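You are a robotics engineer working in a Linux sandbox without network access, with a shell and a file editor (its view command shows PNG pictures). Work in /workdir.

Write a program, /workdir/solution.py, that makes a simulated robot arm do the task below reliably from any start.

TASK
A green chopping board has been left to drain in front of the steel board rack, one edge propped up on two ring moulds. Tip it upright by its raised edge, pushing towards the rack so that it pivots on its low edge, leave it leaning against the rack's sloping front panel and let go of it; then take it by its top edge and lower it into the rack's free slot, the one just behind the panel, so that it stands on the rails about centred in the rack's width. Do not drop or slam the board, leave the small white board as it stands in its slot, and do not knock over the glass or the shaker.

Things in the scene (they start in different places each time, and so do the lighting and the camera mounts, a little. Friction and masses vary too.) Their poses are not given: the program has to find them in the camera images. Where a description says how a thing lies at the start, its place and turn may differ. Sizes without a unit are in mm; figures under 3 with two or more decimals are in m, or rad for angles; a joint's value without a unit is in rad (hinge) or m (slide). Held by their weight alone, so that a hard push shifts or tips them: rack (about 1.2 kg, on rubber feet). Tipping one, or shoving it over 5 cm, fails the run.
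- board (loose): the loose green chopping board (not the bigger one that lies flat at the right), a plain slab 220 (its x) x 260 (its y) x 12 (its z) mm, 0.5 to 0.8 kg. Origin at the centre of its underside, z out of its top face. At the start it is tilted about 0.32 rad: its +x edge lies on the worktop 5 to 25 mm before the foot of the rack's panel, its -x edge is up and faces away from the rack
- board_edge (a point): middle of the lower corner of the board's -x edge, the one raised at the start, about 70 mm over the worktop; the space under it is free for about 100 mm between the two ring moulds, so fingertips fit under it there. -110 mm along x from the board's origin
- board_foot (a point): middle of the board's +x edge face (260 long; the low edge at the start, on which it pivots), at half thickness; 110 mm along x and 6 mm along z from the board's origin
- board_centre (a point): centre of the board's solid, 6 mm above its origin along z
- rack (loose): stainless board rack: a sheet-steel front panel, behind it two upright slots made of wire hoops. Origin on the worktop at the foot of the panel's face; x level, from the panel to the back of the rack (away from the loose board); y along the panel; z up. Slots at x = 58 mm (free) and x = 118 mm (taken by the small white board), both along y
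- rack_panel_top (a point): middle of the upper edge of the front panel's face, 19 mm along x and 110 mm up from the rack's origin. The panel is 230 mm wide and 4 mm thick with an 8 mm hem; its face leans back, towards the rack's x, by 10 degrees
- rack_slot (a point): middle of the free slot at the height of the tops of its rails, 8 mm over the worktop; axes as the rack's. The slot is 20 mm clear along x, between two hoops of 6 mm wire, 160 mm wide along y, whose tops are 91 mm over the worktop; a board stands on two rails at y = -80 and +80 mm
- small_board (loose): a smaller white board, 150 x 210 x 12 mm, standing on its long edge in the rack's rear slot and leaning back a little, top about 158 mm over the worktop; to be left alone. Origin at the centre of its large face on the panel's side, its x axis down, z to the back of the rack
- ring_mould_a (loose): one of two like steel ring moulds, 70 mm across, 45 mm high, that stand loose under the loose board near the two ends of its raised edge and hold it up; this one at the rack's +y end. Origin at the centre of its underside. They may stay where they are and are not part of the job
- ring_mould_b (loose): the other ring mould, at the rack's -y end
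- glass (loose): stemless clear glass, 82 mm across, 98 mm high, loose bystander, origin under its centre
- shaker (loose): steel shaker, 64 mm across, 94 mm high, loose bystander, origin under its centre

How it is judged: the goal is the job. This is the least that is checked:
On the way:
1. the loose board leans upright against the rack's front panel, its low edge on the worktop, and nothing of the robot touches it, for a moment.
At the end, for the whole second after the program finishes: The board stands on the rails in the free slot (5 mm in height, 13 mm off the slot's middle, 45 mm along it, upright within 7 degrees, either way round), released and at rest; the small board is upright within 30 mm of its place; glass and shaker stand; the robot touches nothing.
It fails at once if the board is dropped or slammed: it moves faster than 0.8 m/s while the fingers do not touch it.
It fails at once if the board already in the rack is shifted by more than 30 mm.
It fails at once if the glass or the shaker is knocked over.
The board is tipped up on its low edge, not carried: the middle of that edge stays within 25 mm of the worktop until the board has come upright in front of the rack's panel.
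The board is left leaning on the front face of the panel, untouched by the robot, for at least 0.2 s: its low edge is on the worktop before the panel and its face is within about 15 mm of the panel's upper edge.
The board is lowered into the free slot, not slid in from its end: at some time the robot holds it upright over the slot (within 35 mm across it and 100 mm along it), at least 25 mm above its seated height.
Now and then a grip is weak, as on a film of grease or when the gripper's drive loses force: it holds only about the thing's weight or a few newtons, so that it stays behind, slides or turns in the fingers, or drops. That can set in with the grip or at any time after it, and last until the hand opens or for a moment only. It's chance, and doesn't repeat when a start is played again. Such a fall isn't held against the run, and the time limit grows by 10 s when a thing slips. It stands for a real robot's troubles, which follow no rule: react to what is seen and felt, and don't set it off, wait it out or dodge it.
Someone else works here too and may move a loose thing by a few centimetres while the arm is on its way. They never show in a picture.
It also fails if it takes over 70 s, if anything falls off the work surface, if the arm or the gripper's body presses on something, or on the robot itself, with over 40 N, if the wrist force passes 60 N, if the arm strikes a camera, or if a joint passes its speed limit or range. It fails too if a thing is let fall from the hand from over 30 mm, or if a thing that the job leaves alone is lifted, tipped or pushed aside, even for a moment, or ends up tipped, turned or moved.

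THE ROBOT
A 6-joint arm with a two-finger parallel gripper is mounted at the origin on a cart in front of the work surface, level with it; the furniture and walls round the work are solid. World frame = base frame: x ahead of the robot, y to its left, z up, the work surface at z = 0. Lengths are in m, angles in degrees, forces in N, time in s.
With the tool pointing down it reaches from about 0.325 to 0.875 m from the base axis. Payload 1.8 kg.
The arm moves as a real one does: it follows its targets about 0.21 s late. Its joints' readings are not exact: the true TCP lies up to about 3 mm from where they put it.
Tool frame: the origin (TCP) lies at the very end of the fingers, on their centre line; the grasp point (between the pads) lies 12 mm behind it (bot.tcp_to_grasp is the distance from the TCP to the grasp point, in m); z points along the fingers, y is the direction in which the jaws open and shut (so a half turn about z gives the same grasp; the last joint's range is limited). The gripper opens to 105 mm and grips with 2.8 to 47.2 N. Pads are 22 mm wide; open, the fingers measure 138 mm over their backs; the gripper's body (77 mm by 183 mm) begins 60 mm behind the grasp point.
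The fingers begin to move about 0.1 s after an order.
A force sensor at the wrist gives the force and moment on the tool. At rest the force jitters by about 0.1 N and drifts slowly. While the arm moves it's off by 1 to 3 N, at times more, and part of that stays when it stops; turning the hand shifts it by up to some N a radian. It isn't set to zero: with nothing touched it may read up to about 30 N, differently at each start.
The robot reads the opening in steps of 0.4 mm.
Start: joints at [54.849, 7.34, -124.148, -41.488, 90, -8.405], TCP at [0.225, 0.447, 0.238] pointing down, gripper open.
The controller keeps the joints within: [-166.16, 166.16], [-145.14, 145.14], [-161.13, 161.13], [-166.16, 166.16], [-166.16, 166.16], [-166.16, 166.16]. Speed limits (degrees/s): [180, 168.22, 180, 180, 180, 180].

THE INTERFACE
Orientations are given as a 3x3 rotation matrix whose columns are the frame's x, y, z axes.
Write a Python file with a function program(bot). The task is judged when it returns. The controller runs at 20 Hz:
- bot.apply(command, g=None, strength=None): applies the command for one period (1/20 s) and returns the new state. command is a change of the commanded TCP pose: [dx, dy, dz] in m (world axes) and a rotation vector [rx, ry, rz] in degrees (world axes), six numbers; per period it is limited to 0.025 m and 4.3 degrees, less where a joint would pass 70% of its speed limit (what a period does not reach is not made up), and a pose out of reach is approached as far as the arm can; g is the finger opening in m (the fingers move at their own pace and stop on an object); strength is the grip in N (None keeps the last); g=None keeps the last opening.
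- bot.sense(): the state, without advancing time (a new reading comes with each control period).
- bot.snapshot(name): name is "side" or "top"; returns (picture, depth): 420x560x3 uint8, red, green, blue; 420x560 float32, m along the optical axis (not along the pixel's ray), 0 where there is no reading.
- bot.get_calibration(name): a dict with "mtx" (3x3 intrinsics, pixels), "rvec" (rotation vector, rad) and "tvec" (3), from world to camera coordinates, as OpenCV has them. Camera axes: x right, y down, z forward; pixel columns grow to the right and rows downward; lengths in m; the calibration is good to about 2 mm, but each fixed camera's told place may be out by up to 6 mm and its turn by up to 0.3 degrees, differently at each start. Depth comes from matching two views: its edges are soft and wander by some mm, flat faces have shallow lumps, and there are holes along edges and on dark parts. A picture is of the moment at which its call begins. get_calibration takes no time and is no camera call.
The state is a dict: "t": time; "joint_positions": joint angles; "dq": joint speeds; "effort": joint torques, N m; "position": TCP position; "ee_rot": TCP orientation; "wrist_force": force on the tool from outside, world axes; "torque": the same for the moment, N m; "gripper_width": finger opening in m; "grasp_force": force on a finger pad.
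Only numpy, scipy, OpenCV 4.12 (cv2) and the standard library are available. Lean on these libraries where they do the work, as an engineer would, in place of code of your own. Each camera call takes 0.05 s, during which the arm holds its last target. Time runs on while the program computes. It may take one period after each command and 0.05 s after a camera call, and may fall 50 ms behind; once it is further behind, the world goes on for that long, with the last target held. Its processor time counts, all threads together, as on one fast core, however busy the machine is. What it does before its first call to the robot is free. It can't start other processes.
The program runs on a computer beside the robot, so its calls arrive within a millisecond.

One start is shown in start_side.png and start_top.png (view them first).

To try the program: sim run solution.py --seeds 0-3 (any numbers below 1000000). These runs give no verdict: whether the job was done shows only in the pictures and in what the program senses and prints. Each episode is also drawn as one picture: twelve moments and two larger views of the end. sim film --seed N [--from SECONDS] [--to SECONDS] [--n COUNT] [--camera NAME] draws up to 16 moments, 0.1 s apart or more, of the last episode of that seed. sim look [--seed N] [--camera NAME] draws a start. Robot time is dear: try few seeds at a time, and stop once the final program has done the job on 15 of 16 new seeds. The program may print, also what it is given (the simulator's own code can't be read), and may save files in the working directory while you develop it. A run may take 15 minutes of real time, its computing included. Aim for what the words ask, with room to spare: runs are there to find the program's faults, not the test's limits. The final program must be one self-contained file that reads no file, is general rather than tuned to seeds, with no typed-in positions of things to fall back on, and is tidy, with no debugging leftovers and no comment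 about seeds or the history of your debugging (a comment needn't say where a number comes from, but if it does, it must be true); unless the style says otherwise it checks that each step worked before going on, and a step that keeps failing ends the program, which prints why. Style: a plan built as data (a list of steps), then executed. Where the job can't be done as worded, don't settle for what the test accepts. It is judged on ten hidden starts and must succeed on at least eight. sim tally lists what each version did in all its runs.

View /workdir/start_side.png

View /workdir/start_top.png

```bash
cd /workdir; ls -la; sim --help; sim run --help; nproc; python3 -c "import matplotlib; print(matplotlib.__version__)"
```

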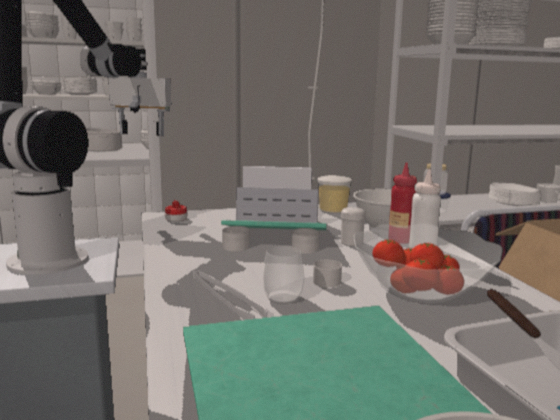

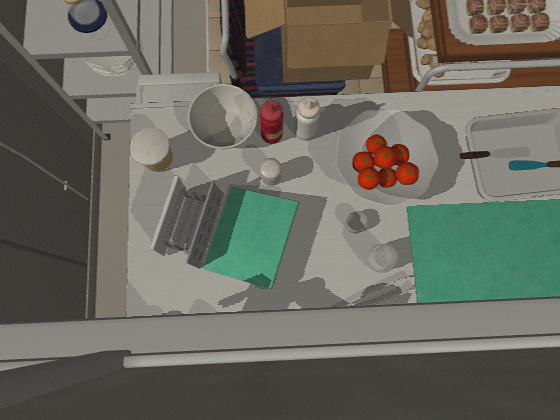

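```text
total 704
drwxr-xr-x  3 agent agent   4096 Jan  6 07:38 .
drwxr-xr-x 23 root  root    4096 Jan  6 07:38 ..
drwxr-xr-x  2 agent agent   4096 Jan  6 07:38 pics
-rw-r--r--  1 agent agent 353744 Jan  1  1970 start_side.png
-rw-r--r--  1 agent agent 351451 Jan  1  1970 start_top.png
usage: sim [-h] {run,look,film,tally} ...

positional arguments:
  {run,look,film,tally}

options:
  -h, --help            show this help message and exit
usage: sim run [-h] [--seeds SEEDS] [--film] program

positional arguments:
  program

options:
  -h, --help     show this help message and exit
  --seeds SEEDS
  --film
4
Traceback (most recent call last):
  File "<string>", line 1, in <module>
    import matplotlib; print(matplotlib.__version__)
    ^^^^^^^^^^^^^^^^^
ModuleNotFoundError: No module named 'matplotlib'
```

```bash
cd /workdir; mkdir -p data; cat > probe.py <<'E'
import numpy as np, pickle, time, os
def program(bot):
    d={'s':bot.sense()}
    for n in ('top','side'):
        d[n]=[bot.snapshot(n) for _ in range(3)]; d[n+'_cal']=bot.get_calibration(n)
    k=len(os.listdir('/workdir/data'))
    pickle.dump(d,open('/workdir/data/p%d_%d.pkl'%(k,os.getpid()),'wb'))
    print(d['s'],d['top_cal'],d['side_cal'],bot.tcp_to_grasp,[a for a in dir(bot) if a[0]!='_'])
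E
sim run probe.py --seeds 0-5; ls data pics; sim look --help; sim film --help
```

```text
seed 0: ran (1.6 s)
  peaks (forces smoothed over 0.04 s; joint_speed as a share of its limit): {'wrist_N': 0.01, 'joint_speed': 0.0}
  printed:
    {'t': 0.0, 'joint_positions': array([  54.84873494,    7.37952832, -124.21004053,  -41.46706111,
             90.00018543,   -8.40665722]), 'dq': array([ 0.05811699, -0.03528162, -0.12186063, -0.07193214, -0.12113425,
            0.00946538]), 'effort': array([ 4.68680338e-03, -2.53717131e+01,  1.91889830e+01, -3.29621140e+00,
           -1.10953215e-03,  3.18012867e-03]), 'position': array([0.22467891, 0.44604741, 0.23759467]), 'ee_rot': array([[ 4.50013099e-01,  8.93021102e-01, -1.23366504e-03],
           [ 8.93019451e-01, -4.50014679e-01, -1.74637223e-03],
           [-2.11471463e-03, -3.15796498e-04, -9.99997714e-01]]), 'wrist_force': array([ 2.34415736,  4.43587571, -7.42565207]), 'torque': array([ 0.10175042, -0.13400404, -0.04651451]), 'grasp_force': 0.0, 'gripper_width': 0.10526} {'mtx': array([[471.73475391,   0.        , 276.04010331],
           [  0.        , 471.73475391, 210.52180054],
           [  0.        ,   0.        ,   1.        ]]), 'rvec': array([ 2.10452387, -2.11323584,  0.2286143 ]), 'tvec': array([-3.10887055e-04,  6.11457440e-01,  1.27547472e+00])} {'mtx': array([[519.62145507,   0.        , 292.51171084],
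           [  0.        , 519.62145507, 206.96936436],
           [  0.        ,   0.        ,   1.        ]]), 'rvec': array([ 1.77585607, -0.30989575,  0.2136516 ]), 'tvec': array([-0.56485738,  0.14106788,  1.17688864])} 0.0115 ['Unreachable', 'apply', 'get_calibration', 'sense', 'snapshot', 'tcp_to_grasp']
seed 1: ran (1.6 s)
  peaks (forces smoothed over 0.04 s; joint_speed as a share of its limit): {'wrist_N': 0.01, 'joint_speed': 0.0}
  printed:
    {'t': 0.0, 'joint_positions': array([  54.84935916,    7.38010039, -124.21091106,  -41.46768246,
             90.00036177,   -8.40500612]), 'dq': array([-0.02933938,  0.02636902, -0.1032077 , -0.02456036,  0.12222953,
            0.11981524]), 'effort': array([ 6.35119035e-03, -2.53817776e+01,  1.91927817e+01, -3.29507158e+00,
            7.37181345e-03,  7.25742156e-03]), 'position': array([0.22467088, 0.4460465 , 0.2375852 ]), 'ee_rot': array([[ 4.50029087e-01,  8.93013030e-01, -1.24441467e-03],
           [ 8.93011361e-01, -4.50030693e-01, -1.75633354e-03],
           [-2.12845353e-03, -3.20875258e-04, -9.99997683e-01]]), 'wrist_force': array([ 0.64134806, -4.27846986, -1.91614361]), 'torque': array([-0.0316543 ,  0.02763573, -0.05180791]), 'grasp_force': 0.0, 'gripper_width': 0.10526} {'mtx': array([[471.73475391,   0.        , 276.04010331],
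           [  0.        , 471.73475391, 210.52180054],
           [  0.        ,   0.        ,   1.        ]]), 'rvec': array([ 2.10396109, -2.14363521,  0.2076943 ]), 'tvec': array([-0.00905464,  0.57925889,  1.28559088])} {'mtx': array([[519.62145507,   0.        , 292.51171084],
           [  0.        , 519.62145507, 206.96936436],
           [  0.        ,   0.        ,   1.        ]]), 'rvec': array([ 1.81269128, -0.29593478,  0.21219061]), 'tvec': array([-0.5712601 ,  0.11785276,  1.18188424])} 0.0115 ['Unreachable', 'apply', 'get_calibration', 'sense', 'snapshot', 'tcp_to_grasp']
seed 2: ran (1.6 s)
  peaks (forces smoothed over 0.04 s; joint_speed as a share of its limit): {'wrist_N': 0.01, 'joint_speed': 0.0}
  printed:
    {'t': 0.0, 'joint_positions': array([  54.85019936,    7.38012175, -124.21050958,  -41.46711932,
             89.99968263,   -8.40450532]), 'dq': array([-0.04511052, -0.05259192,  0.08521248,  0.02633351,  0.06094944,
           -0.083528  ]), 'effort': array([ 4.71437569e-03, -2.53885431e+01,  1.91886831e+01, -3.29636441e+00,
           -4.13099897e-04, -5.41862272e-03]), 'position': array([0.22466693, 0.44604903, 0.23758613]), 'ee_rot': array([[ 4.50023791e-01,  8.93015710e-01, -1.23653622e-03],
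           [ 8.93014018e-01, -4.50025383e-01, -1.76578777e-03],
           [-2.13334891e-03, -3.09597671e-04, -9.99997676e-01]]), 'wrist_force': array([-0.17588879, -1.58956677, -6.38569914]), 'torque': array([ 0.06537331,  0.08305742, -0.02053041]), 'grasp_force': 0.0, 'gripper_width': 0.10526} {'mtx': array([[471.73475391,   0.        , 276.04010331],
           [  0.        , 471.73475391, 210.52180054],
           [  0.        ,   0.        ,   1.        ]]), 'rvec': array([ 2.08182561, -2.13533116,  0.2156988 ]), 'tvec': array([3.65402485e-04, 5.96394103e-01, 1.30544627e+00])} {'mtx': array([[519.62145507,   0.        , 292.51171084],
           [  0.        , 519.62145507, 206.96936436],
           [  0.        ,   0.        ,   1.        ]]), 'rvec': array([ 1.77757267, -0.29462319,  0.20901471]), 'tvec': array([-0.57360287,  0.15690409,  1.180677  ])} 0.0115 ['Unreachable', 'apply', 'get_calibration', 'sense', 'snapshot', 'tcp_to_grasp']
seed 3: ran (1.6 s)
  peaks (forces smoothed over 0.04 s; joint_speed as a share of its limit): {'wrist_N': 0.01, 'joint_speed': 0.0}
  printed:
    {'t': 0.0, 'joint_positions': array([  54.84959394,    7.38000943, -124.21113305,  -41.46719026,
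             90.0012019 ,   -8.40533503]), 'dq': array([-0.06593806,  0.06726417,  0.01862926,  0.05150849, -0.04066605,
           -0.05382861]), 'effort': array([-1.70948074e-03, -2.53999098e+01,  1.91869539e+01, -3.28775363e+00,
            3.20872753e-03, -9.90604711e-04]), 'position': array([0.22466446, 0.44604641, 0.23758252]), 'ee_rot': array([[ 4.50020290e-01,  8.93017438e-01, -1.26265918e-03],
           [ 8.93015773e-01, -4.50021936e-01, -1.75679067e-03],
           [-2.13706903e-03, -3.36983117e-04, -9.99997660e-01]]), 'wrist_force': array([2.10884393, 0.02849962, 0.2691677 ]), 'torque': array([-0.00843847, -0.026674  , -0.00543579]), 'grasp_force': 0.0, 'gripper_width': 0.10526} {'mtx': array([[471.73475391,   0.        , 276.04010331],
           [  0.        , 471.73475391, 210.52180054],
           [  0.        ,   0.        ,   1.        ]]), 'rvec': array([ 2.10250829, -2.12956928,  0.20470083]), 'tvec': array([-0.00746607,  0.59420804,  1.30471777])} {'mtx': array([[519.62145507,   0.        , 292.51171084],
           [  0.        , 519.62145507, 206.96936436],
           [  0.        ,   0.        ,   1.        ]]), 'rvec': array([ 1.80494129, -0.26905956,  0.25191918]), 'tvec': array([-0.57593732,  0.10144927,  1.18323178])} 0.0115 ['Unreachable', 'apply', 'get_calibration', 'sense', 'snapshot', 'tcp_to_grasp']
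seed 4: ran (1.6 s)
  peaks (forces smoothed over 0.04 s; joint_speed as a share of its limit): {'wrist_N': 0.01, 'joint_speed': 0.0}
  printed:
    {'t': 0.0, 'joint_positions': array([  54.84950627,    7.38012667, -124.21068585,  -41.46668974,
             90.00049198,   -8.40537758]), 'dq': array([-0.01894712,  0.03402284, -0.0311836 , -0.07574863, -0.0740538 ,
            0.03954891]), 'effort': array([ 3.37585512e-03, -2.53944982e+01,  1.91869196e+01, -3.29332073e+00,
           -7.27709500e-03, -4.08996428e-03]), 'position': array([0.22466813, 0.44604566, 0.2375832 ]), 'ee_rot': array([[ 4.50020988e-01,  8.93017098e-01, -1.25424466e-03],
           [ 8.93015410e-01, -4.50022618e-01, -1.76635621e-03],
           [-2.14182476e-03, -3.25162444e-04, -9.99997653e-01]]), 'wrist_force': array([-5.29037464, -0.47611549, -1.58092284]), 'torque': array([ 0.00526905,  0.16041144, -0.04437301]), 'grasp_force': 0.0, 'gripper_width': 0.10526} {'mtx': array([[471.73475391,   0.        , 276.04010331],
           [  0.        , 471.73475391, 210.52180054],
           [  0.        ,   0.        ,   1.        ]]), 'rvec': array([ 2.03034821, -2.18266636,  0.23047924]), 'tvec': array([0.01930013, 0.61395304, 1.2661779 ])} {'mtx': array([[519.62145507,   0.        , 292.51171084],
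           [  0.        , 519.62145507, 206.96936436],
           [  0.        ,   0.        ,   1.        ]]), 'rvec': array([ 1.79418302, -0.2791652 ,  0.25049457]), 'tvec': array([-0.58447919,  0.12818497,  1.17133973])} 0.0115 ['Unreachable', 'apply', 'get_calibration', 'sense', 'snapshot', 'tcp_to_grasp']
seed 5: ran (1.6 s)
  peaks (forces smoothed over 0.04 s; joint_speed as a share of its limit): {'wrist_N': 0.01, 'joint_speed': 0.0}
  printed:
    {'t': 0.0, 'joint_positions': array([  54.84964097,    7.37946478, -124.21084816,  -41.46814219,
             90.00061056,   -8.40616192]), 'dq': array([ 0.02924043,  0.13754769, -0.0568683 , -0.13217487,  0.02329578,
            0.00747691]), 'effort': array([ 4.13503939e-03, -2.54085652e+01,  1.91792320e+01, -3.28978318e+00,
           -9.33706952e-03,  3.68332493e-03]), 'position': array([0.22466944, 0.44605031, 0.2375928 ]), 'ee_rot': array([[ 4.50006705e-01,  8.93024320e-01, -1.23631822e-03],
           [ 8.93022688e-01, -4.50008288e-01, -1.73731108e-03],
           [-2.10781449e-03, -3.22258584e-04, -9.99997727e-01]]), 'wrist_force': array([ 0.98612233, -5.20694296, -1.02858484]), 'torque': array([-0.32951445, -0.10754511,  0.21422214]), 'grasp_force': 0.0, 'gripper_width': 0.10526} {'mtx': array([[471.73475391,   0.        , 276.04010331],
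           [  0.        , 471.73475391, 210.52180054],
           [  0.        ,   0.        ,   1.        ]]), 'rvec': array([ 2.0655825 , -2.14267889,  0.23437473]), 'tvec': array([0.00356195, 0.60240807, 1.29788779])} {'mtx': array([[519.62145507,   0.        , 292.51171084],
           [  0.        , 519.62145507, 206.96936436],
           [  0.        ,   0.        ,   1.        ]]), 'rvec': array([ 1.78499252, -0.27997801,  0.19226443]), 'tvec': array([-0.55816101,  0.13908043,  1.19355832])} 0.0115 ['Unreachable', 'apply', 'get_calibration', 'sense', 'snapshot', 'tcp_to_grasp']
6 run
data:
p0_856.pkl
p1_863.pkl
p2_862.pkl
p3_861.pkl
p4_899.pkl
p5_896.pkl

pics:
usage: sim look [-h] [--seed SEED] [--camera CAMERA]

options:
  -h, --help       show this help message and exit
  --seed SEED
  --camera CAMERA
usage: sim film [-h] [--seed SEED] [--from START] [--to STOP] [--n N]
                [--camera CAMERA]

options:
  -h, --help       show this help message and exit
  --seed SEED
  --from START
  --to STOP
  --n N
  --camera CAMERA
```

```bash
cd /workdir; cat > v.py <<'E'
import numpy as np, pickle, glob, cv2
fs=sorted(glob.glob('data/p*.pkl'))
T=[];S=[]
for f in fs:
    d=pickle.load(open(f,'rb'))
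    T.append(cv2.resize(d['top'][0][0][90:330,110:390,::-1],None,fx=2,fy=2,interpolation=cv2.INTER_CUBIC))
    S.append(cv2.resize(d['side'][0][0][120:330,140:420,::-1],None,fx=2,fy=2,interpolation=cv2.INTER_CUBIC))
    for n in('top','side'):
        c=d[n+'_cal'];R=cv2.Rodrigues(c['rvec'])[0];print(n,-R.T@c['tvec'],R[2])
g=lambda L:np.vstack([np.hstack(L[:3]),np.hstack(L[3:6])])
cv2.imwrite('t.png',g(T));cv2.imwrite('s.png',g(S))
E
python3 v.py
```

View /workdir/t.png

View /workdir/s.png

```text
top [ 3.25996745e-01 -2.30220554e-04  1.37638735e+00] [ 0.21281971 -0.00194337 -0.97708955]
side [ 0.18460583 -1.24032319  0.38929419] [ 0.30864368  0.92421253 -0.22487834]
top [ 0.32729521 -0.0188715   1.39568947] [ 0.19566677  0.00279255 -0.98066647]
side [ 0.18421982 -1.24284097  0.40428033] [ 0.31061076  0.91859028 -0.24436213]
top [ 0.32577298 -0.01092082  1.37190359] [ 0.18885055 -0.00667669 -0.98198314]
side [ 0.20218814 -1.23533159  0.41249675] [ 0.29731734  0.91932956 -0.25775096]
top [ 0.3120449  -0.01844538  1.40077257] [ 0.20771928  0.00268963 -0.97818478]
side [ 0.20726721 -1.24038424  0.40758382] [ 0.29775206  0.92793135 -0.22424792]
top [ 0.30238217 -0.01252956  1.39850953] [ 0.21962008 -0.00437845 -0.97557565]
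side [ 0.21314397 -1.24552558  0.39837698] [ 0.2787241   0.9324687  -0.22981512]
top [ 0.32796305 -0.01271409  1.36850133] [ 0.21441045 -0.00928237 -0.97669954]
side [ 0.19120527 -1.23406119  0.41305884] [ 0.31553693  0.91918422 -0.23566251]
```

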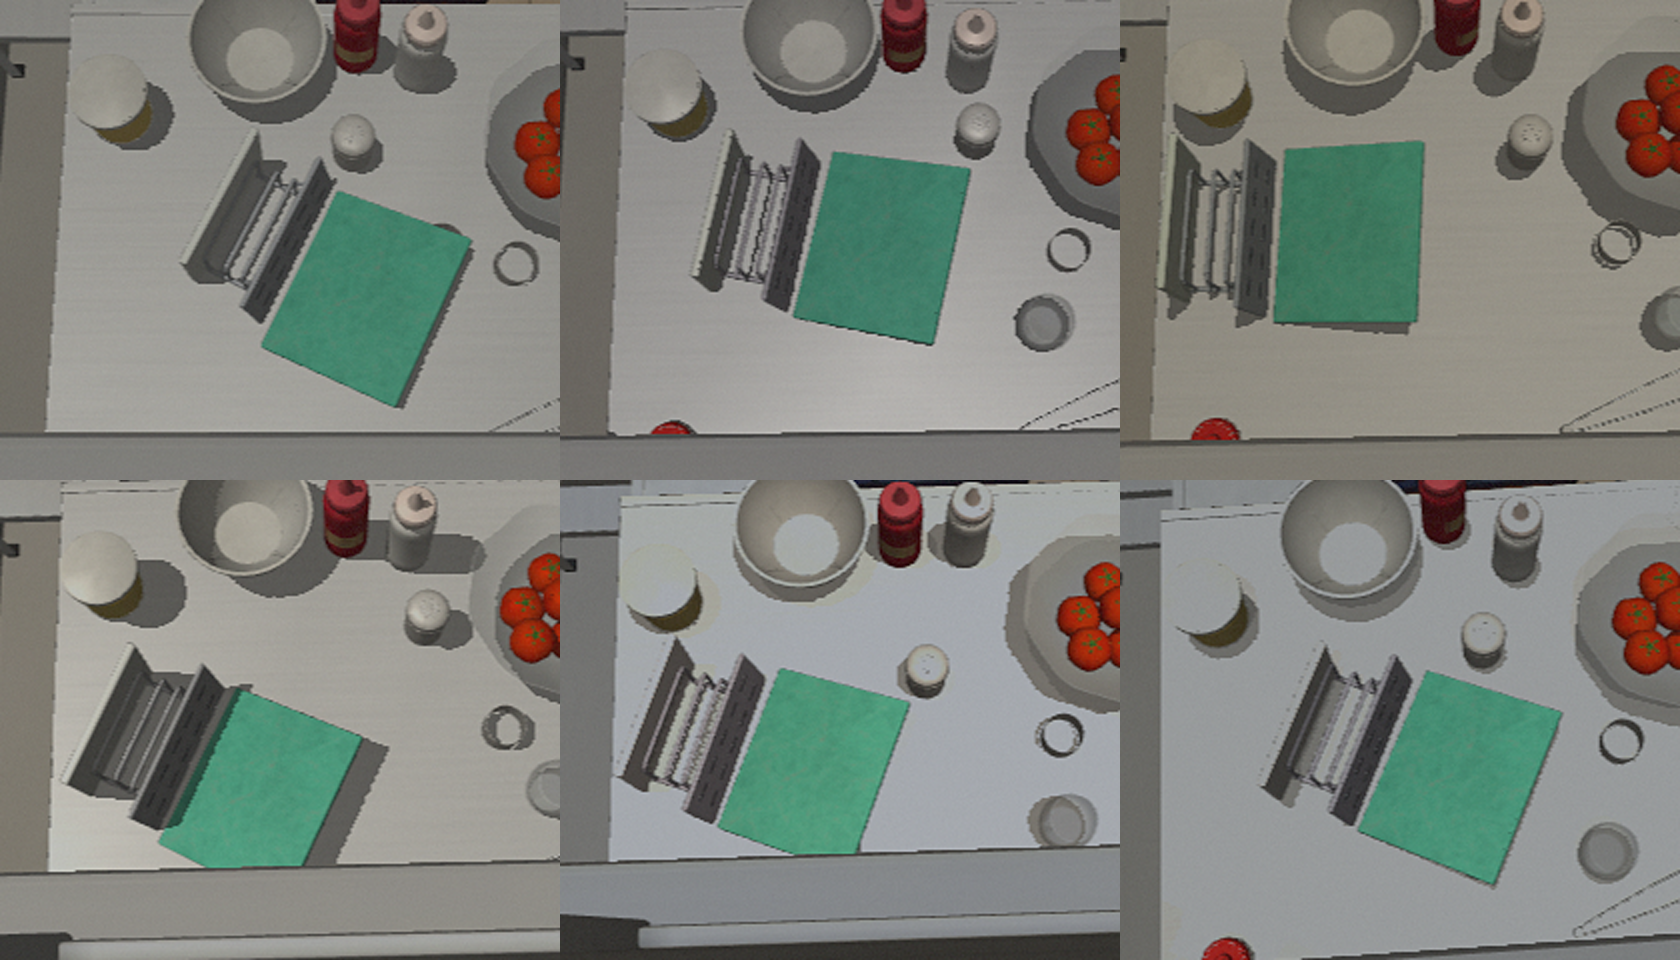

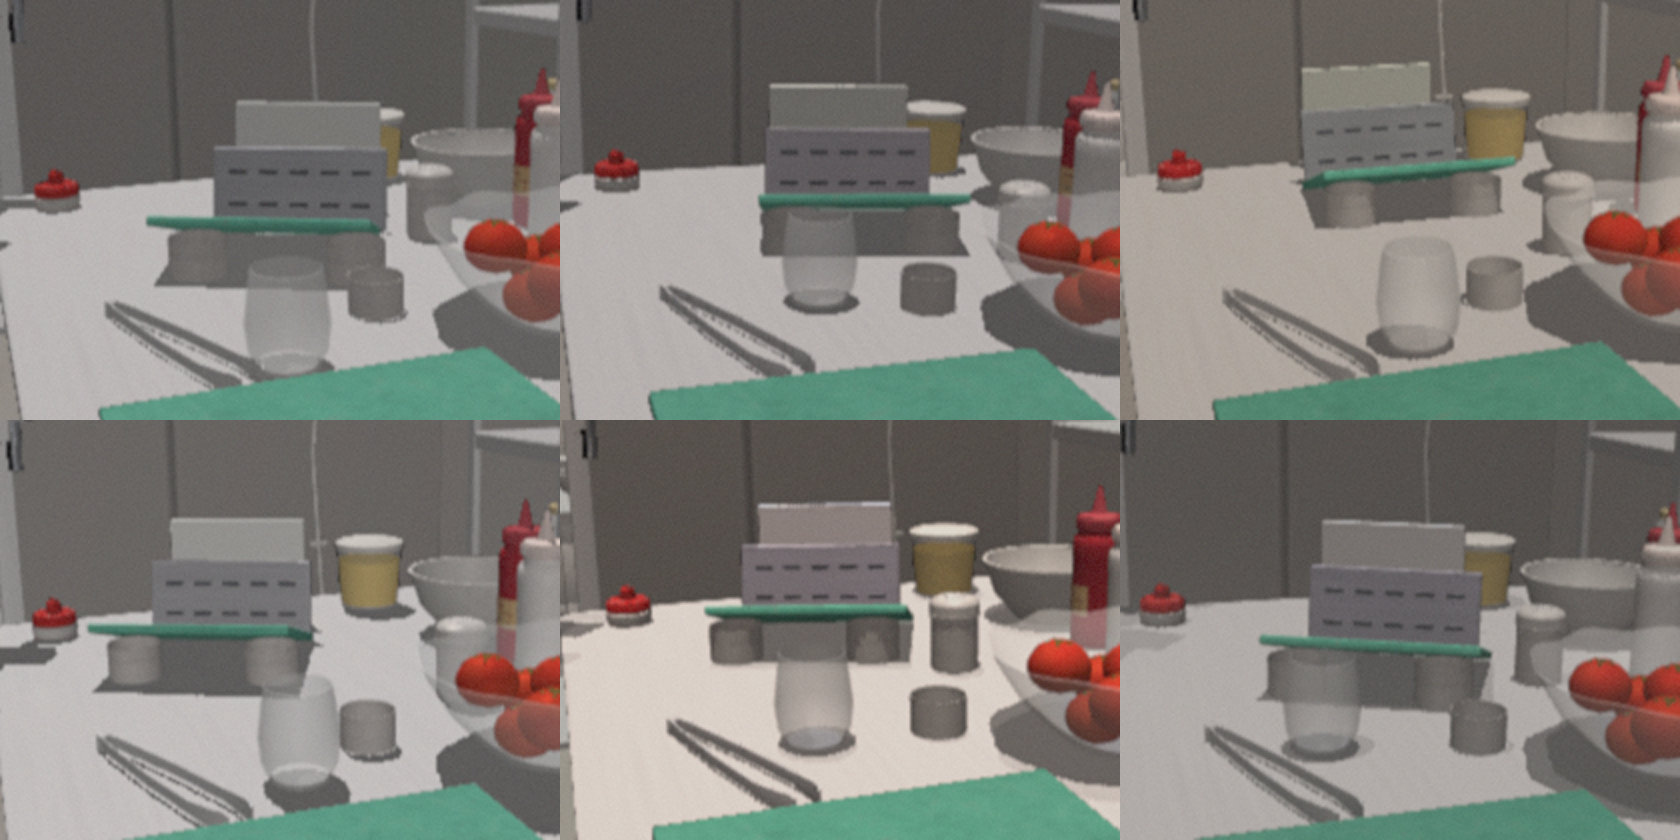

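```bash
cd /workdir; cat > v2.py <<'E'
import numpy as np, pickle, glob, cv2
fs=sorted(glob.glob('data/p*.pkl'))
def cloud(dep,c):
    K=c['mtx'];R=cv2.Rodrigues(c['rvec'])[0]
    v,u=np.indices(dep.shape)
    P=np.stack([(u-K[0,2])/K[0,0]*dep,(v-K[1,2])/K[1,1]*dep,dep],-1)
    return (P-c['tvec'])@R
rows=[]
for f in fs[:3:2]+fs[3:4]:
    d=pickle.load(open(f,'rb'));row=[]
    for n in ('top','side'):
        im=np.zeros((500,600,3),np.uint8)
        img,dep=d[n][0];P=cloud(dep,d[n+'_cal'])
        print(n,np.median(np.abs(d[n][0][1]-d[n][1][1])))
        ok=(dep>0)&(P[...,2]<.3)
        Q=P[ok];o=np.argsort(Q[:,2]);Q=Q[o]
        col=cv2.applyColorMap(np.clip((Q[:,2]+.01)/.19*255,0,255).astype(np.uint8)[:,None],cv2.COLORMAP_TURBO)[:,0]
        for q,c in zip(Q,col):
            x=int((0.65-q[1])*600);y=int((1.0-q[0])*600)
            if 0<=x<600 and 0<=y<500: im[y:y+2,x:x+2]=c
        row.append(im)
    rows.append(np.hstack(row))
cv2.imwrite('t.png',np.vstack(rows))
E
python3 v2.py
```

View /workdir/t.png

```text
top 0.0024223924
side 0.0034629107
top 0.0023574233
side 0.0034077168
top 0.002424717
side 0.0036398172
```

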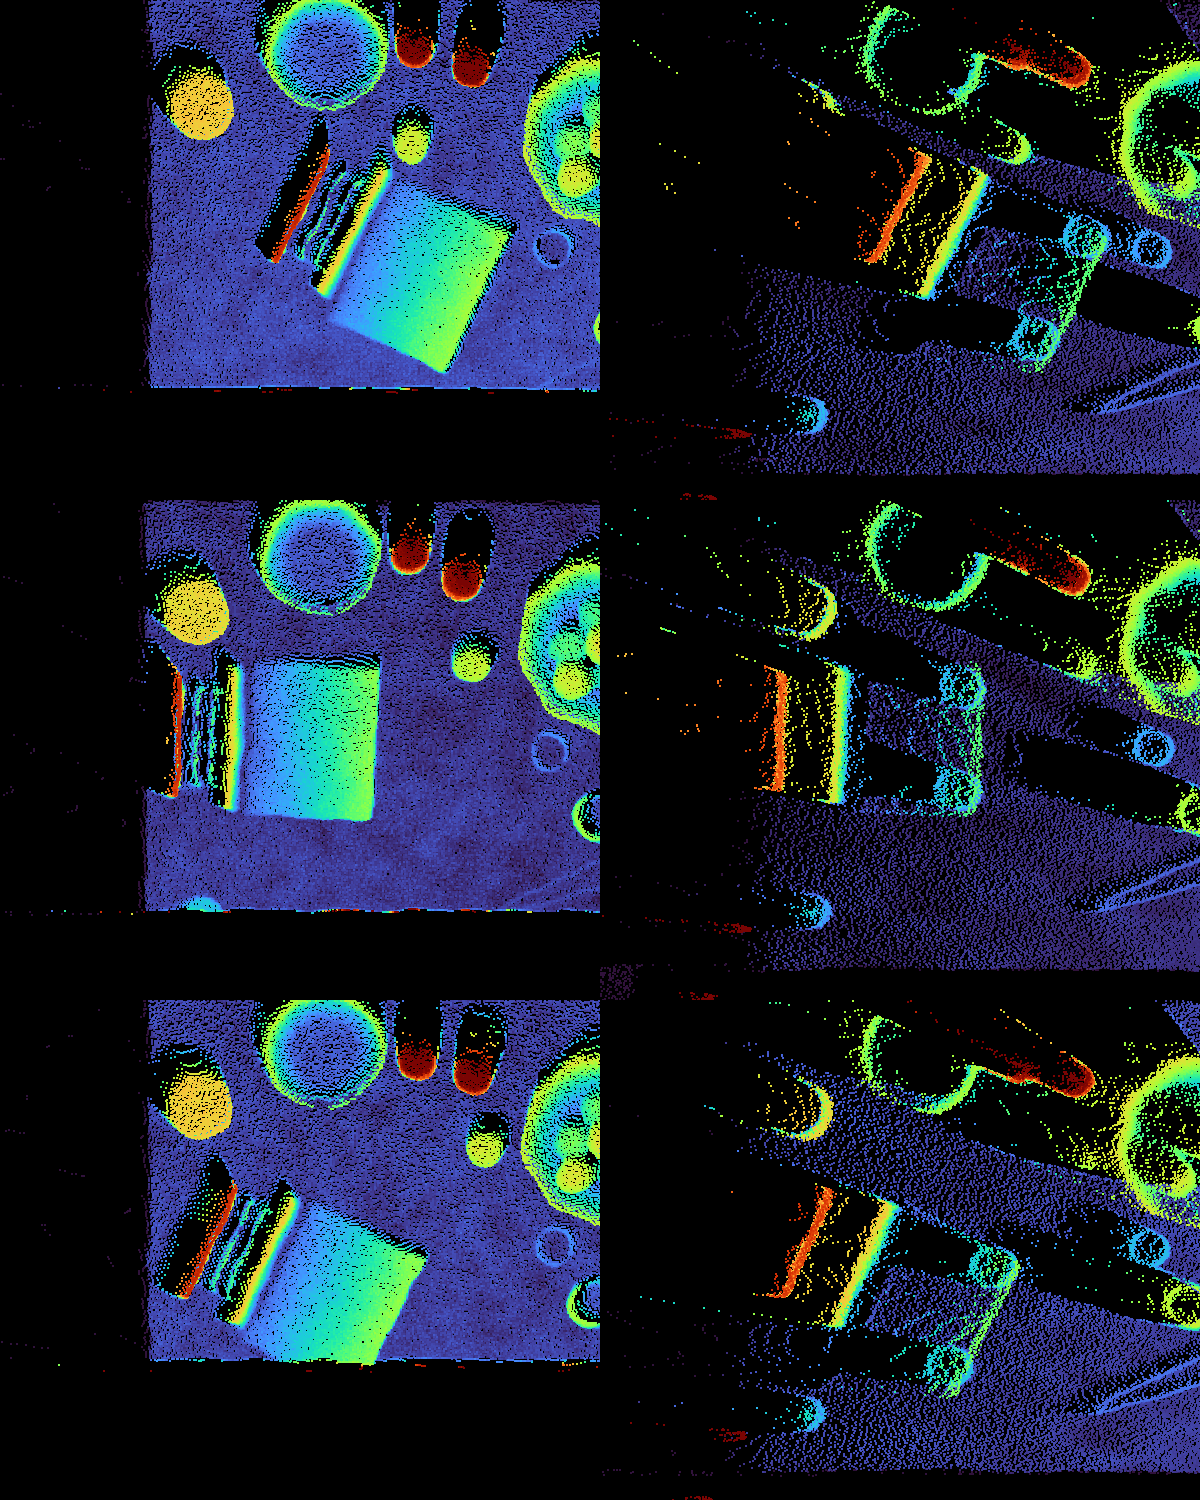

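```bash
cd /workdir; cat > v3.py <<'E'
import numpy as np, pickle, glob, cv2
fs=sorted(glob.glob('data/p*.pkl'))
def cloud(dep,c):
    K=c['mtx'];R=cv2.Rodrigues(c['rvec'])[0]
    v,u=np.indices(dep.shape)
    P=np.stack([(u-K[0,2])/K[0,0]*dep,(v-K[1,2])/K[1,1]*dep,dep],-1)
    return (P-c['tvec'])@R
ims=[]
for f in fs:
    d=pickle.load(open(f,'rb'))
    for n in ('top','side'):
        for k in range(2):
            img,dep=d[n][k];P=cloud(dep,d[n+'_cal'])
            Q=P[(dep>0)&(abs(P[...,2])<.02)&(P[...,0]>.3)&(P[...,0]<1)&(P[...,1]>-.6)&(P[...,1]<.4)]
            A=np.c_[Q[:,:2]-[.55,.1],np.ones(len(Q))];m=np.ones(len(Q),bool)
            for t in(.01,.006,.004,.004,.004):
                c=np.linalg.lstsq(A[m],Q[m,2],rcond=None)[0];m=abs(A@c-Q[:,2])<t
            print(n,np.degrees(c[:2]).round(2),(c[2]*1e3).round(1),m.sum(),(np.std((A@c-Q[:,2])[m])*1e3).round(1))
            if f==fs[0]: ims.append(cv2.applyColorMap(np.clip((P[...,2]+.012)/.03*255,0,255).astype(np.uint8),cv2.COLORMAP_TURBO))
    img,dep=d['top'][0];P=cloud(dep,d['top_cal']);print('shelf',P[[325,340,355,380,410],280].round(2).tolist())
    h=cv2.cvtColor(img,cv2.COLOR_RGB2HSV);print(h[240,255],h[250,480])
cv2.imwrite('t.png',np.vstack([np.hstack(ims[:2]),np.hstack(ims[2:])]))
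E
python3 v3.py
```

View /workdir/t.png

```text
top [-0.12 -0.08] 4.2 28781 2.1
top [-0.18 -0.08] 4.2 28664 2.1
side [-1.71 -1.18] -4.5 14557 2.0
side [-1.63 -1.22] -5.0 14428 2.1
shelf [[0.32, -0.0, 1.13], [0.31, -0.0, 1.13], [0.31, -0.0, 1.15], [0.3, -0.0, 1.21], [0.3, -0.0, 1.26]]
[ 79 131 121] [ 78 119 122]
top [-0.2  -0.33] -0.2 28859 2.1
top [-0.19 -0.32] -0.2 28894 2.1
side [-1.2  -1.77] -11.9 14888 2.1
side [-1.26 -1.72] -11.7 14906 2.2
shelf [[0.32, -0.02, 1.13], [0.31, -0.02, 1.13], [0.3, -0.02, 1.15], [0.3, -0.02, 1.23], [0.3, -0.02, 1.27]]
[ 80 125 122] [ 79 117 120]
top [-0.15  0.11] 0.1 31284 2.1
top [-0.16  0.11] -0.1 31399 2.1
side [-1.39 -1.35] -5.5 16223 2.2
side [-1.4  -1.32] -5.1 16238 2.2
shelf [[0.31, -0.01, 1.13], [0.31, -0.01, 1.13], [0.3, -0.01, 1.14], [0.3, -0.01, 1.19], [0.3, -0.01, 1.24]]
[ 76 122 125] [ 78 127 116]
top [-0.02  0.08] 2.7 23715 2.1
top [-0.07  0.05] 2.7 23677 2.1
side [-1.   -1.06] 0.9 15352 2.2
side [-1.05 -1.05] 1.5 15348 2.1
shelf [[0.3, -0.02, 1.15], [0.31, -0.02, 1.4], [0.3, -0.02, 1.29], [0.3, -0.02, 1.33], [0.31, -0.02, 1.4]]
[ 79 128 151] [ 78 123 135]
top [-0.16 -0.09] -1.5 21031 2.1
top [-0.17 -0.08] -1.4 21149 2.1
side [-1.43 -1.19] 1.1 13282 2.2
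side [-1.4  -1.21] 1.3 12760 2.2
shelf [[0.3, -0.01, 1.31], [0.3, -0.01, 1.4], [0.28, -0.01, 1.13], [0.27, -0.01, 1.1], [0.25, -0.01, 1.1]]
[ 77 113 151] [ 82 129 130]
top [-0.26 -0.11] -4.5 31751 2.1
top [-0.25 -0.11] -4.5 32027 2.1
side [-1.48 -1.11] -3.4 14159 2.2
side [-1.51 -1.15] -3.5 14373 2.2
shelf [[0.32, -0.01, 1.11], [0.32, -0.01, 1.13], [0.31, -0.01, 1.13], [0.3, -0.01, 1.14], [0.3, -0.01, 1.21]]
[ 79 135 140] [ 81 131 119]
```

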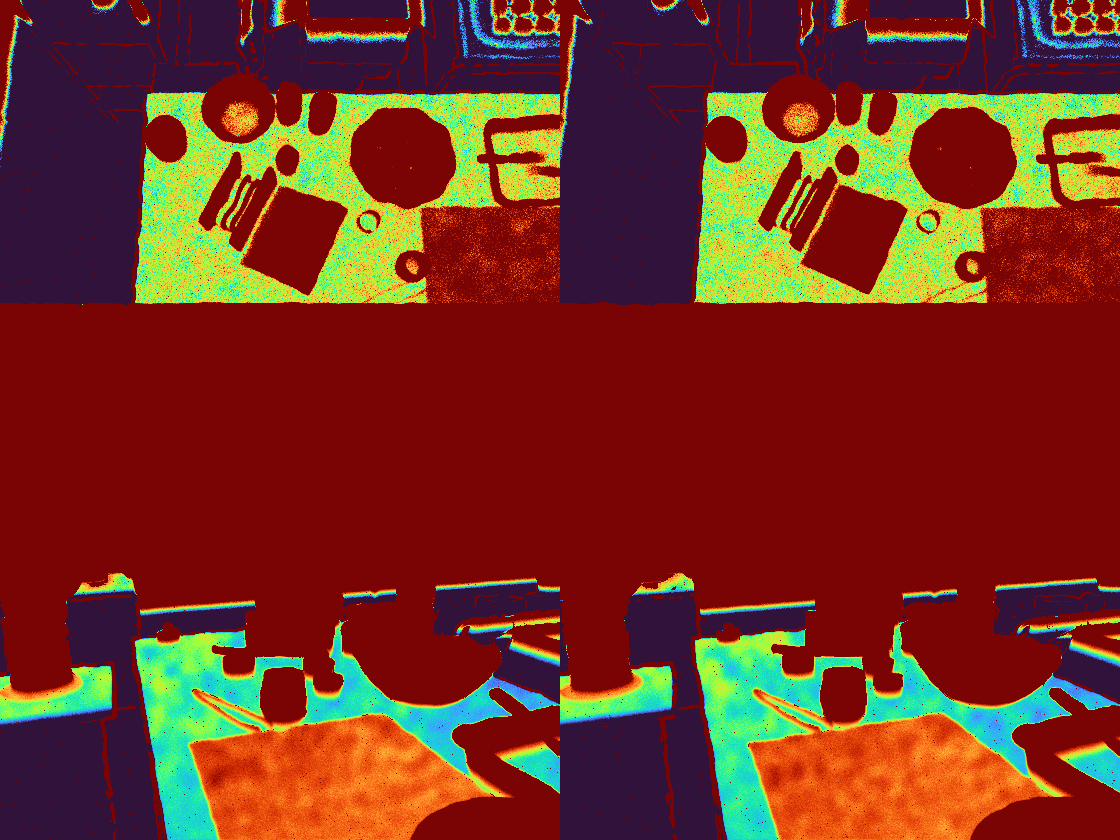

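```bash
cd /workdir; cat > perc.py <<'E'
import itertools
from collections import namedtuple

import cv2
import numpy as np
from scipy.optimize import least_squares
from scipy.spatial.transform import Rotation

UP = np.array([0.0, 0.0, 1.0])

BOARD = np.array([0.220, 0.260, 0.012])
HALF = BOARD / 2
CORNERS = np.array(list(itertools.product((-1, 1), repeat=3))) * HALF
PANEL_LEAN = np.radians(10)
PANEL_WIDTH = 0.230
PANEL_TOP = np.array([0.019, 0.0, 0.110])


class Failure(Exception):
    """A step did not have the effect it should have."""


class Pose(namedtuple("Pose", "p R")):
    """A frame: its origin p and the matrix R whose columns are its axes."""

    def world(self, local):
        return np.asarray(local) @ self.R.T + self.p

    def local(self, world):
        return (np.asarray(world) - self.p) @ self.R

    def times(self, other):
        return Pose(self.world(other.p), self.R @ other.R)

    def inverse(self):
        return Pose(-self.p @ self.R, self.R.T)

    def shifted(self, offset):
        return Pose(self.p + offset, self.R)


def unit(v):
    return v / np.linalg.norm(v)


def turn(rotvec):
    return Rotation.from_rotvec(rotvec).as_matrix()


def rotvec(R):
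    return Rotation.from_matrix(R).as_rotvec()


def level_frame(origin, x_axis):
    """The frame on the worktop under `origin` with z up and x heading like `x_axis`."""
    return Pose(origin * [1, 1, 0], turn(UP * np.arctan2(x_axis[1], x_axis[0])))


def thin_out(points, count):
    return points[np.linspace(0, len(points) - 1, min(count, len(points))).astype(int)]


# ---------------------------------------------------------------- seeing

View = namedtuple("View", "camera depth points green")


class Camera:
    """A fixed camera, its told pose corrected so that the worktop it sees is z = 0."""

    def __init__(self, bot, name):
        self.bot, self.name = bot, name
        cal = bot.get_calibration(name)
        self.K = np.asarray(cal["mtx"])
        self.pose = Pose(np.ravel(cal["tvec"]), turn(np.ravel(cal["rvec"]))).inverse()
        rows, cols = np.indices((420, 560))
        self.rays = np.dstack([cols, rows, np.ones_like(rows)]) @ np.linalg.inv(self.K).T
        self._level()

    def _level(self):
        view = self.look()
        pts = view.points[(view.depth > 0) & ~view.green]
        pts = thin_out(pts[(abs(pts[:, 2]) < 0.02) & (pts[:, 0] > 0.3)
                           & (np.hypot(pts[:, 0], pts[:, 1]) < 0.9)], 4000)
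        A = np.c_[pts[:, :2], np.ones(len(pts))]
        a, b, c = least_squares(lambda k: A @ k - pts[:, 2], np.zeros(3),
                                loss="cauchy", f_scale=0.002).x
        eye = self.pose.p
        self.pose = Pose(eye - UP * (a * eye[0] + b * eye[1] + c), turn([-b, a, 0]) @ self.pose.R)

    def look(self):
        picture, depth = self.bot.snapshot(self.name)
        red, green, blue = np.moveaxis(picture.astype(np.float32), 2, 0)
        is_green = (green - red > 0.25 * green + 2) & (green > blue)
        points = self.pose.world((self.rays * depth[..., None]).reshape(-1, 3))
        return View(self, depth, points.reshape(self.rays.shape), is_green)

    def project(self, points):
        q = self.pose.local(points) @ self.K.T
        return q[:, :2] / q[:, 2:]


def board_mask(view):
    """The largest green patch that rises off the worktop."""
    mask = cv2.morphologyEx(view.green.astype(np.uint8), cv2.MORPH_OPEN, np.ones((3, 3)))
    count, labels = cv2.connectedComponents(mask)
    x, y, z = np.moveaxis(view.points, 2, 0)
    raised = (mask > 0) & (view.depth > 0) & (z > 0.04) & (z < 0.45) & (x * x + y * y < 1.0)
    votes = np.bincount(labels[raised], minlength=count)
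    if votes.max() < 500:
        raise Failure(f"the {view.camera.name} camera does not see the board")
    return (labels == votes.argmax()).astype(np.uint8)


def find_board(view):
    """Pose of the board's centre (x towards its lower edge), fitted to its face and outline."""
    camera = view.camera
    mask = board_mask(view)
    face = view.points[(cv2.erode(mask, np.ones((7, 7))) > 0) & (view.depth > 0)]
    if len(face) < 300:
        raise Failure(f"the {camera.name} camera sees too little of the board")
    face = thin_out(face, 1200)

    # First guess: the plane of the face, and the rectangle the patch covers on it.
    near = face
    for band in (0.015, 0.007, 0.005):
        middle = near.mean(0)
        normal = np.linalg.svd(near - middle, full_matrices=False)[2][2]
        near = face[abs((face - middle) @ normal) < band]
    normal *= np.sign(normal @ (camera.pose.p - middle))
    down = unit(normal * normal[2] - UP)
    plane = Pose(middle, np.c_[down, np.cross(normal, down), normal])
    outline = max(cv2.findContours(mask, cv2.RETR_EXTERNAL, cv2.CHAIN_APPROX_NONE)[0], key=len)[:, 0]
    rays = camera.rays[outline[:, 1], outline[:, 0]] @ camera.pose.R.T
    on_plane = camera.pose.p + rays * ((middle - camera.pose.p) @ normal / (rays @ normal))[:, None]
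    centre, _, angle = cv2.minAreaRect(plane.local(on_plane)[:, :2].astype(np.float32))
    guess = plane.times(Pose(np.array([*centre, -HALF[2]]), turn(UP * np.radians((angle + 45) % 90 - 45))))

    # Outline next to something nearer to the camera is that thing's, not the board's.
    outside = np.where((view.depth > 0) & (mask == 0), view.depth, np.float32(9))
    nearest = cv2.erode(outside, np.ones((7, 7)))[outline[:, 1], outline[:, 0]]
    own = nearest > camera.pose.local(on_plane)[:, 2] - 0.03
    pixel = camera.pose.local(middle)[2] / camera.K[0, 0]

    def posed(k):
        return guess.times(Pose(k[:3], turn(k[3:])))

    def misfit(k):
        pose = posed(k)
        corners = camera.project(pose.world(CORNERS))
        hull = corners[cv2.convexHull(corners.astype(np.float32), returnPoints=False)[:, 0]]
        sides = np.roll(hull, -1, 0) - hull
        out = sides[:, ::-1] * [1, -1] / np.linalg.norm(sides, axis=1)[:, None]
        beyond = ((outline @ out.T - (hull * out).sum(1)).max(1) + 0.5) * pixel
        return np.r_[np.where(own, beyond, np.maximum(beyond, 0)), pose.local(face)[:, 2] - HALF[2]]

    fit = least_squares(misfit, np.zeros(6), loss="soft_l1", f_scale=0.003, x_scale=[1, 1, 1, 8, 8, 8], max_nfev=15)
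    fit = least_squares(misfit, fit.x, loss="cauchy", f_scale=0.003, x_scale=[1, 1, 1, 8, 8, 8], max_nfev=15)
    agreeing = np.mean(abs(fit.fun[:len(outline)][own]) < 0.005) if own.any() else 0
    if agreeing < 0.55:
        raise Failure(f"the green patch in the {camera.name} picture is not shaped like the board")
    find_board.q=(agreeing,own.mean(),np.median(fit.fun[:len(outline)][own]))
    return posed(fit.x)


def find_rack(view, guess):
    """Pose of the rack, from the face of its panel, sought within some centimetres of `guess`."""
    clear = cv2.dilate(view.green.astype(np.uint8), np.ones((5, 5))) == 0
    pts = view.points[clear & (view.depth > 0) & (abs(view.points[..., 2] - 0.066) < 0.034)]
    x, y, _ = guess.local(pts).T
    pts = pts[(abs(x) < 0.10) & (abs(y) < 0.19)]

    def off_face(rack, points):
        return rack.local(points) @ [np.cos(PANEL_LEAN), 0, -np.sin(PANEL_LEAN)]

    def posed(k):
        return guess.times(Pose(np.array([k[0], 0, 0]), turn(UP * k[1])))

    best = (0, 0, 0)
    for yaw in np.radians(np.arange(-20, 21, 1.0)):
        votes, edges = np.histogram(off_face(posed((0, yaw)), pts), 40, (-0.06, 0.06))
        votes = np.convolve(votes, np.ones(3), "same")
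        best = max(best, (votes.max(), edges[votes.argmax()] + 0.0015, yaw))
    if best[0] < 300:
        raise Failure(f"the {view.camera.name} camera does not see the rack's panel")
    k = np.array(best[1:])
    for _ in range(2):
        rack = posed(k)
        face = pts[abs(off_face(rack, pts)) < 0.008]
        y = rack.local(face)[:, 1]
        order = np.sort(y)
        start = order[np.argmax(np.searchsorted(order, order + PANEL_WIDTH + 0.01) - np.arange(len(y)))]
        low, high = np.percentile(y[(y >= start) & (y < start + PANEL_WIDTH + 0.01)], [1, 99])
        inner = face[(y > low + 0.01) & (y < high - 0.01)]
        k = least_squares(lambda k: off_face(posed(k), inner), k, loss="soft_l1", f_scale=0.002).x
    if high - low < PANEL_WIDTH - 0.04:
        raise Failure(f"part of the rack's panel is hidden from the {view.camera.name} camera")
    find_rack.q=(len(inner),high-low,np.std(off_face(posed(k), inner)))
    rack = posed(k)
    return rack.shifted(rack.R[:, 1] * (low + high) / 2)
E
cat > t1.py <<'E'
from perc import *
import pickle,glob,time
np.set_printoptions(precision=4,suppress=True,linewidth=150)
class B:
    def __init__(s,f): s.d=pickle.load(open(f,'rb'));s.i=0
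    def get_calibration(s,n): return s.d[n+'_cal']
    def snapshot(s,n): s.i+=1; return s.d[n][s.i%3]
yaw=lambda R:round(np.degrees(np.arctan2(R[1,0],R[0,0])),2)
for f in sorted(glob.glob('data/p*.pkl')):
    b=B(f);top=Camera(b,'top');side=Camera(b,'side')
    print(f)
    for c in(top,side):
        R0=turn(b.d[c.name+'_cal']['rvec']);print('  corr',np.degrees(rotvec(c.pose.R@R0)),c.pose.p+R0.T@b.d[c.name+'_cal']['tvec'])
    t=time.process_time();v=top.look();t1=time.process_time();bd=find_board(v);t2=time.process_time()
    foot=bd.world([.11,0,-.006]);edge=bd.world([-.11,0,-.006])
    print('  board',foot,edge,yaw(bd.R),np.arcsin(-bd.R[2,0]).round(3),bd.R[2,1].round(3),np.array(find_board.q),round(t1-t,3),round(t2-t1,3))
    g=level_frame(foot,bd.R[:,0])
    for c in (side,side,top):
        try:
            t=time.process_time();r=find_rack(c.look(),g);print('  rack',c.name,r.p,yaw(r.R),'foot in rack',r.local(foot),np.array(find_rack.q),round(time.process_time()-t,3))
        except Failure as e: print(e)
E
OMP_NUM_THREADS=1 python3 t1.py
```

```text
data/p0_856.pkl
  corr [ 0.0703 -0.1461  0.    ] [ 0.      0.     -0.0048]
  corr [-0.104  -0.3492 -0.    ] [0.     0.     0.0011]
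  board [0.5876 0.0457 0.0005] [ 0.4969 -0.143   0.0681] 64.33 0.312 0.004 [ 1.      1.     -0.0014] 0.004 0.021
  rack side [0.6036 0.0483 0.    ] 62.83 foot in rack [-0.0096  0.0131  0.0005] [1881.        0.2237    0.003 ] 0.015
  rack side [0.6034 0.049  0.    ] 62.36 foot in rack [-0.0103  0.0125  0.0005] [1878.        0.2249    0.0031] 0.018
  rack top [0.6097 0.0477 0.    ] 62.79 foot in rack [-0.012   0.0187  0.0005] [551.       0.2296   0.0015] 0.014
data/p1_863.pkl
  corr [ 0.2868 -0.1533 -0.    ] [ 0.      0.     -0.0011]
  corr [ 0.3031 -0.0562  0.    ] [ 0.      0.     -0.0002]
  board [ 0.6223  0.1093 -0.0004] [ 0.5736 -0.094   0.0681] 76.52 0.316 -0.002 [ 1.      1.     -0.0012] 0.004 0.014
  rack side [0.6239 0.1292 0.    ] 78.72 foot in rack [-0.0198 -0.0023 -0.0004] [1650.        0.2266    0.0034] 0.014
  rack side [0.623  0.1293 0.    ] 78.94 foot in rack [-0.0198 -0.0032 -0.0004] [1677.        0.2278    0.0033] 0.013
  rack top [0.6177 0.1218 0.    ] 77.48 foot in rack [-0.0112 -0.0072 -0.0004] [559.       0.2317   0.0019] 0.011
data/p2_862.pkl
  corr [-0.1933 -0.0573  0.    ] [0.     0.     0.0003]
  corr [-0.0338 -0.0945 -0.    ] [0.     0.     0.0018]
  board [ 0.6058  0.2284 -0.0007] [0.5946 0.0199 0.0685] 86.93 0.32 -0.005 [ 1.      1.     -0.0015] 0.004 0.019
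  rack side [0.608 0.238 0.   ] 87.04 foot in rack [-0.0097  0.0017 -0.0007] [1388.        0.2174    0.0035] 0.013
  rack side [0.6085 0.238  0.    ] 87.3 foot in rack [-0.0096  0.0022 -0.0007] [1407.        0.2173    0.0034] 0.013
  rack top [0.6026 0.2414 0.    ] 87.25 foot in rack [-0.0128 -0.0039 -0.0007] [700.       0.2299   0.0022] 0.012
data/p3_861.pkl
  corr [-0.0945 -0.0276 -0.    ] [ 0.      0.     -0.0025]
  corr [-0.2389  0.1214 -0.    ] [0.     0.     0.0019]
  board [0.5468 0.1842 0.0002] [ 0.4529 -0.0031  0.0675] 63.37 0.311 -0.002 [ 1.      0.7985 -0.0013] 0.004 0.016
  rack side [0.5517 0.198  0.    ] 65.39 foot in rack [-0.0146 -0.0013  0.0002] [1525.        0.2193    0.0033] 0.012
  rack side [0.5516 0.198  0.    ] 65.03 foot in rack [-0.0146 -0.0015  0.0002] [1509.        0.2182    0.0033] 0.012
  rack top [0.5585 0.1921 0.    ] 65.16 foot in rack [-0.0121  0.0073  0.0002] [674.       0.2253   0.0018] 0.011
data/p4_899.pkl
  corr [ 0.0109 -0.1214 -0.    ] [0.     0.     0.0009]
  corr [-0.12   -0.0674  0.    ] [ 0.      0.     -0.0036]
  board [ 0.5876  0.1966 -0.0006] [0.5096 0.0028 0.0684] 68.08 0.319 -0.011 [ 1.      0.8622 -0.0015] 0.004 0.015
  rack side [0.5789 0.2099 0.    ] 70.71 foot in rack [-0.0097 -0.0126 -0.0006] [1490.        0.2199    0.0033] 0.012
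  rack side [0.5779 0.2095 0.    ] 70.32 foot in rack [-0.0089 -0.0134 -0.0006] [1505.        0.2212    0.0034] 0.011
  rack top [0.5855 0.2108 0.    ] 71.18 foot in rack [-0.0128 -0.0065 -0.0006] [689.       0.2271   0.0019] 0.011
data/p5_896.pkl
  corr [ 0.0403 -0.1893  0.    ] [0.     0.     0.0038]
  corr [-0.1484 -0.2171  0.    ] [0.     0.     0.0012]
  board [0.5963 0.0647 0.0001] [ 0.5023 -0.1223  0.0678] 63.33 0.313 -0.008 [ 1.      1.     -0.0015] 0.004 0.015
  rack side [0.5949 0.0734 0.    ] 64.78 foot in rack [-0.0073 -0.005   0.0001] [1775.        0.2186    0.003 ] 0.012
  rack side [0.595  0.0738 0.    ] 65.13 foot in rack [-0.0077 -0.0051  0.0001] [1795.        0.2188    0.0031] 0.012
  rack top [0.5944 0.0792 0.    ] 65.04 foot in rack [-0.0123 -0.0079  0.0001] [610.       0.23     0.0017] 0.011
```

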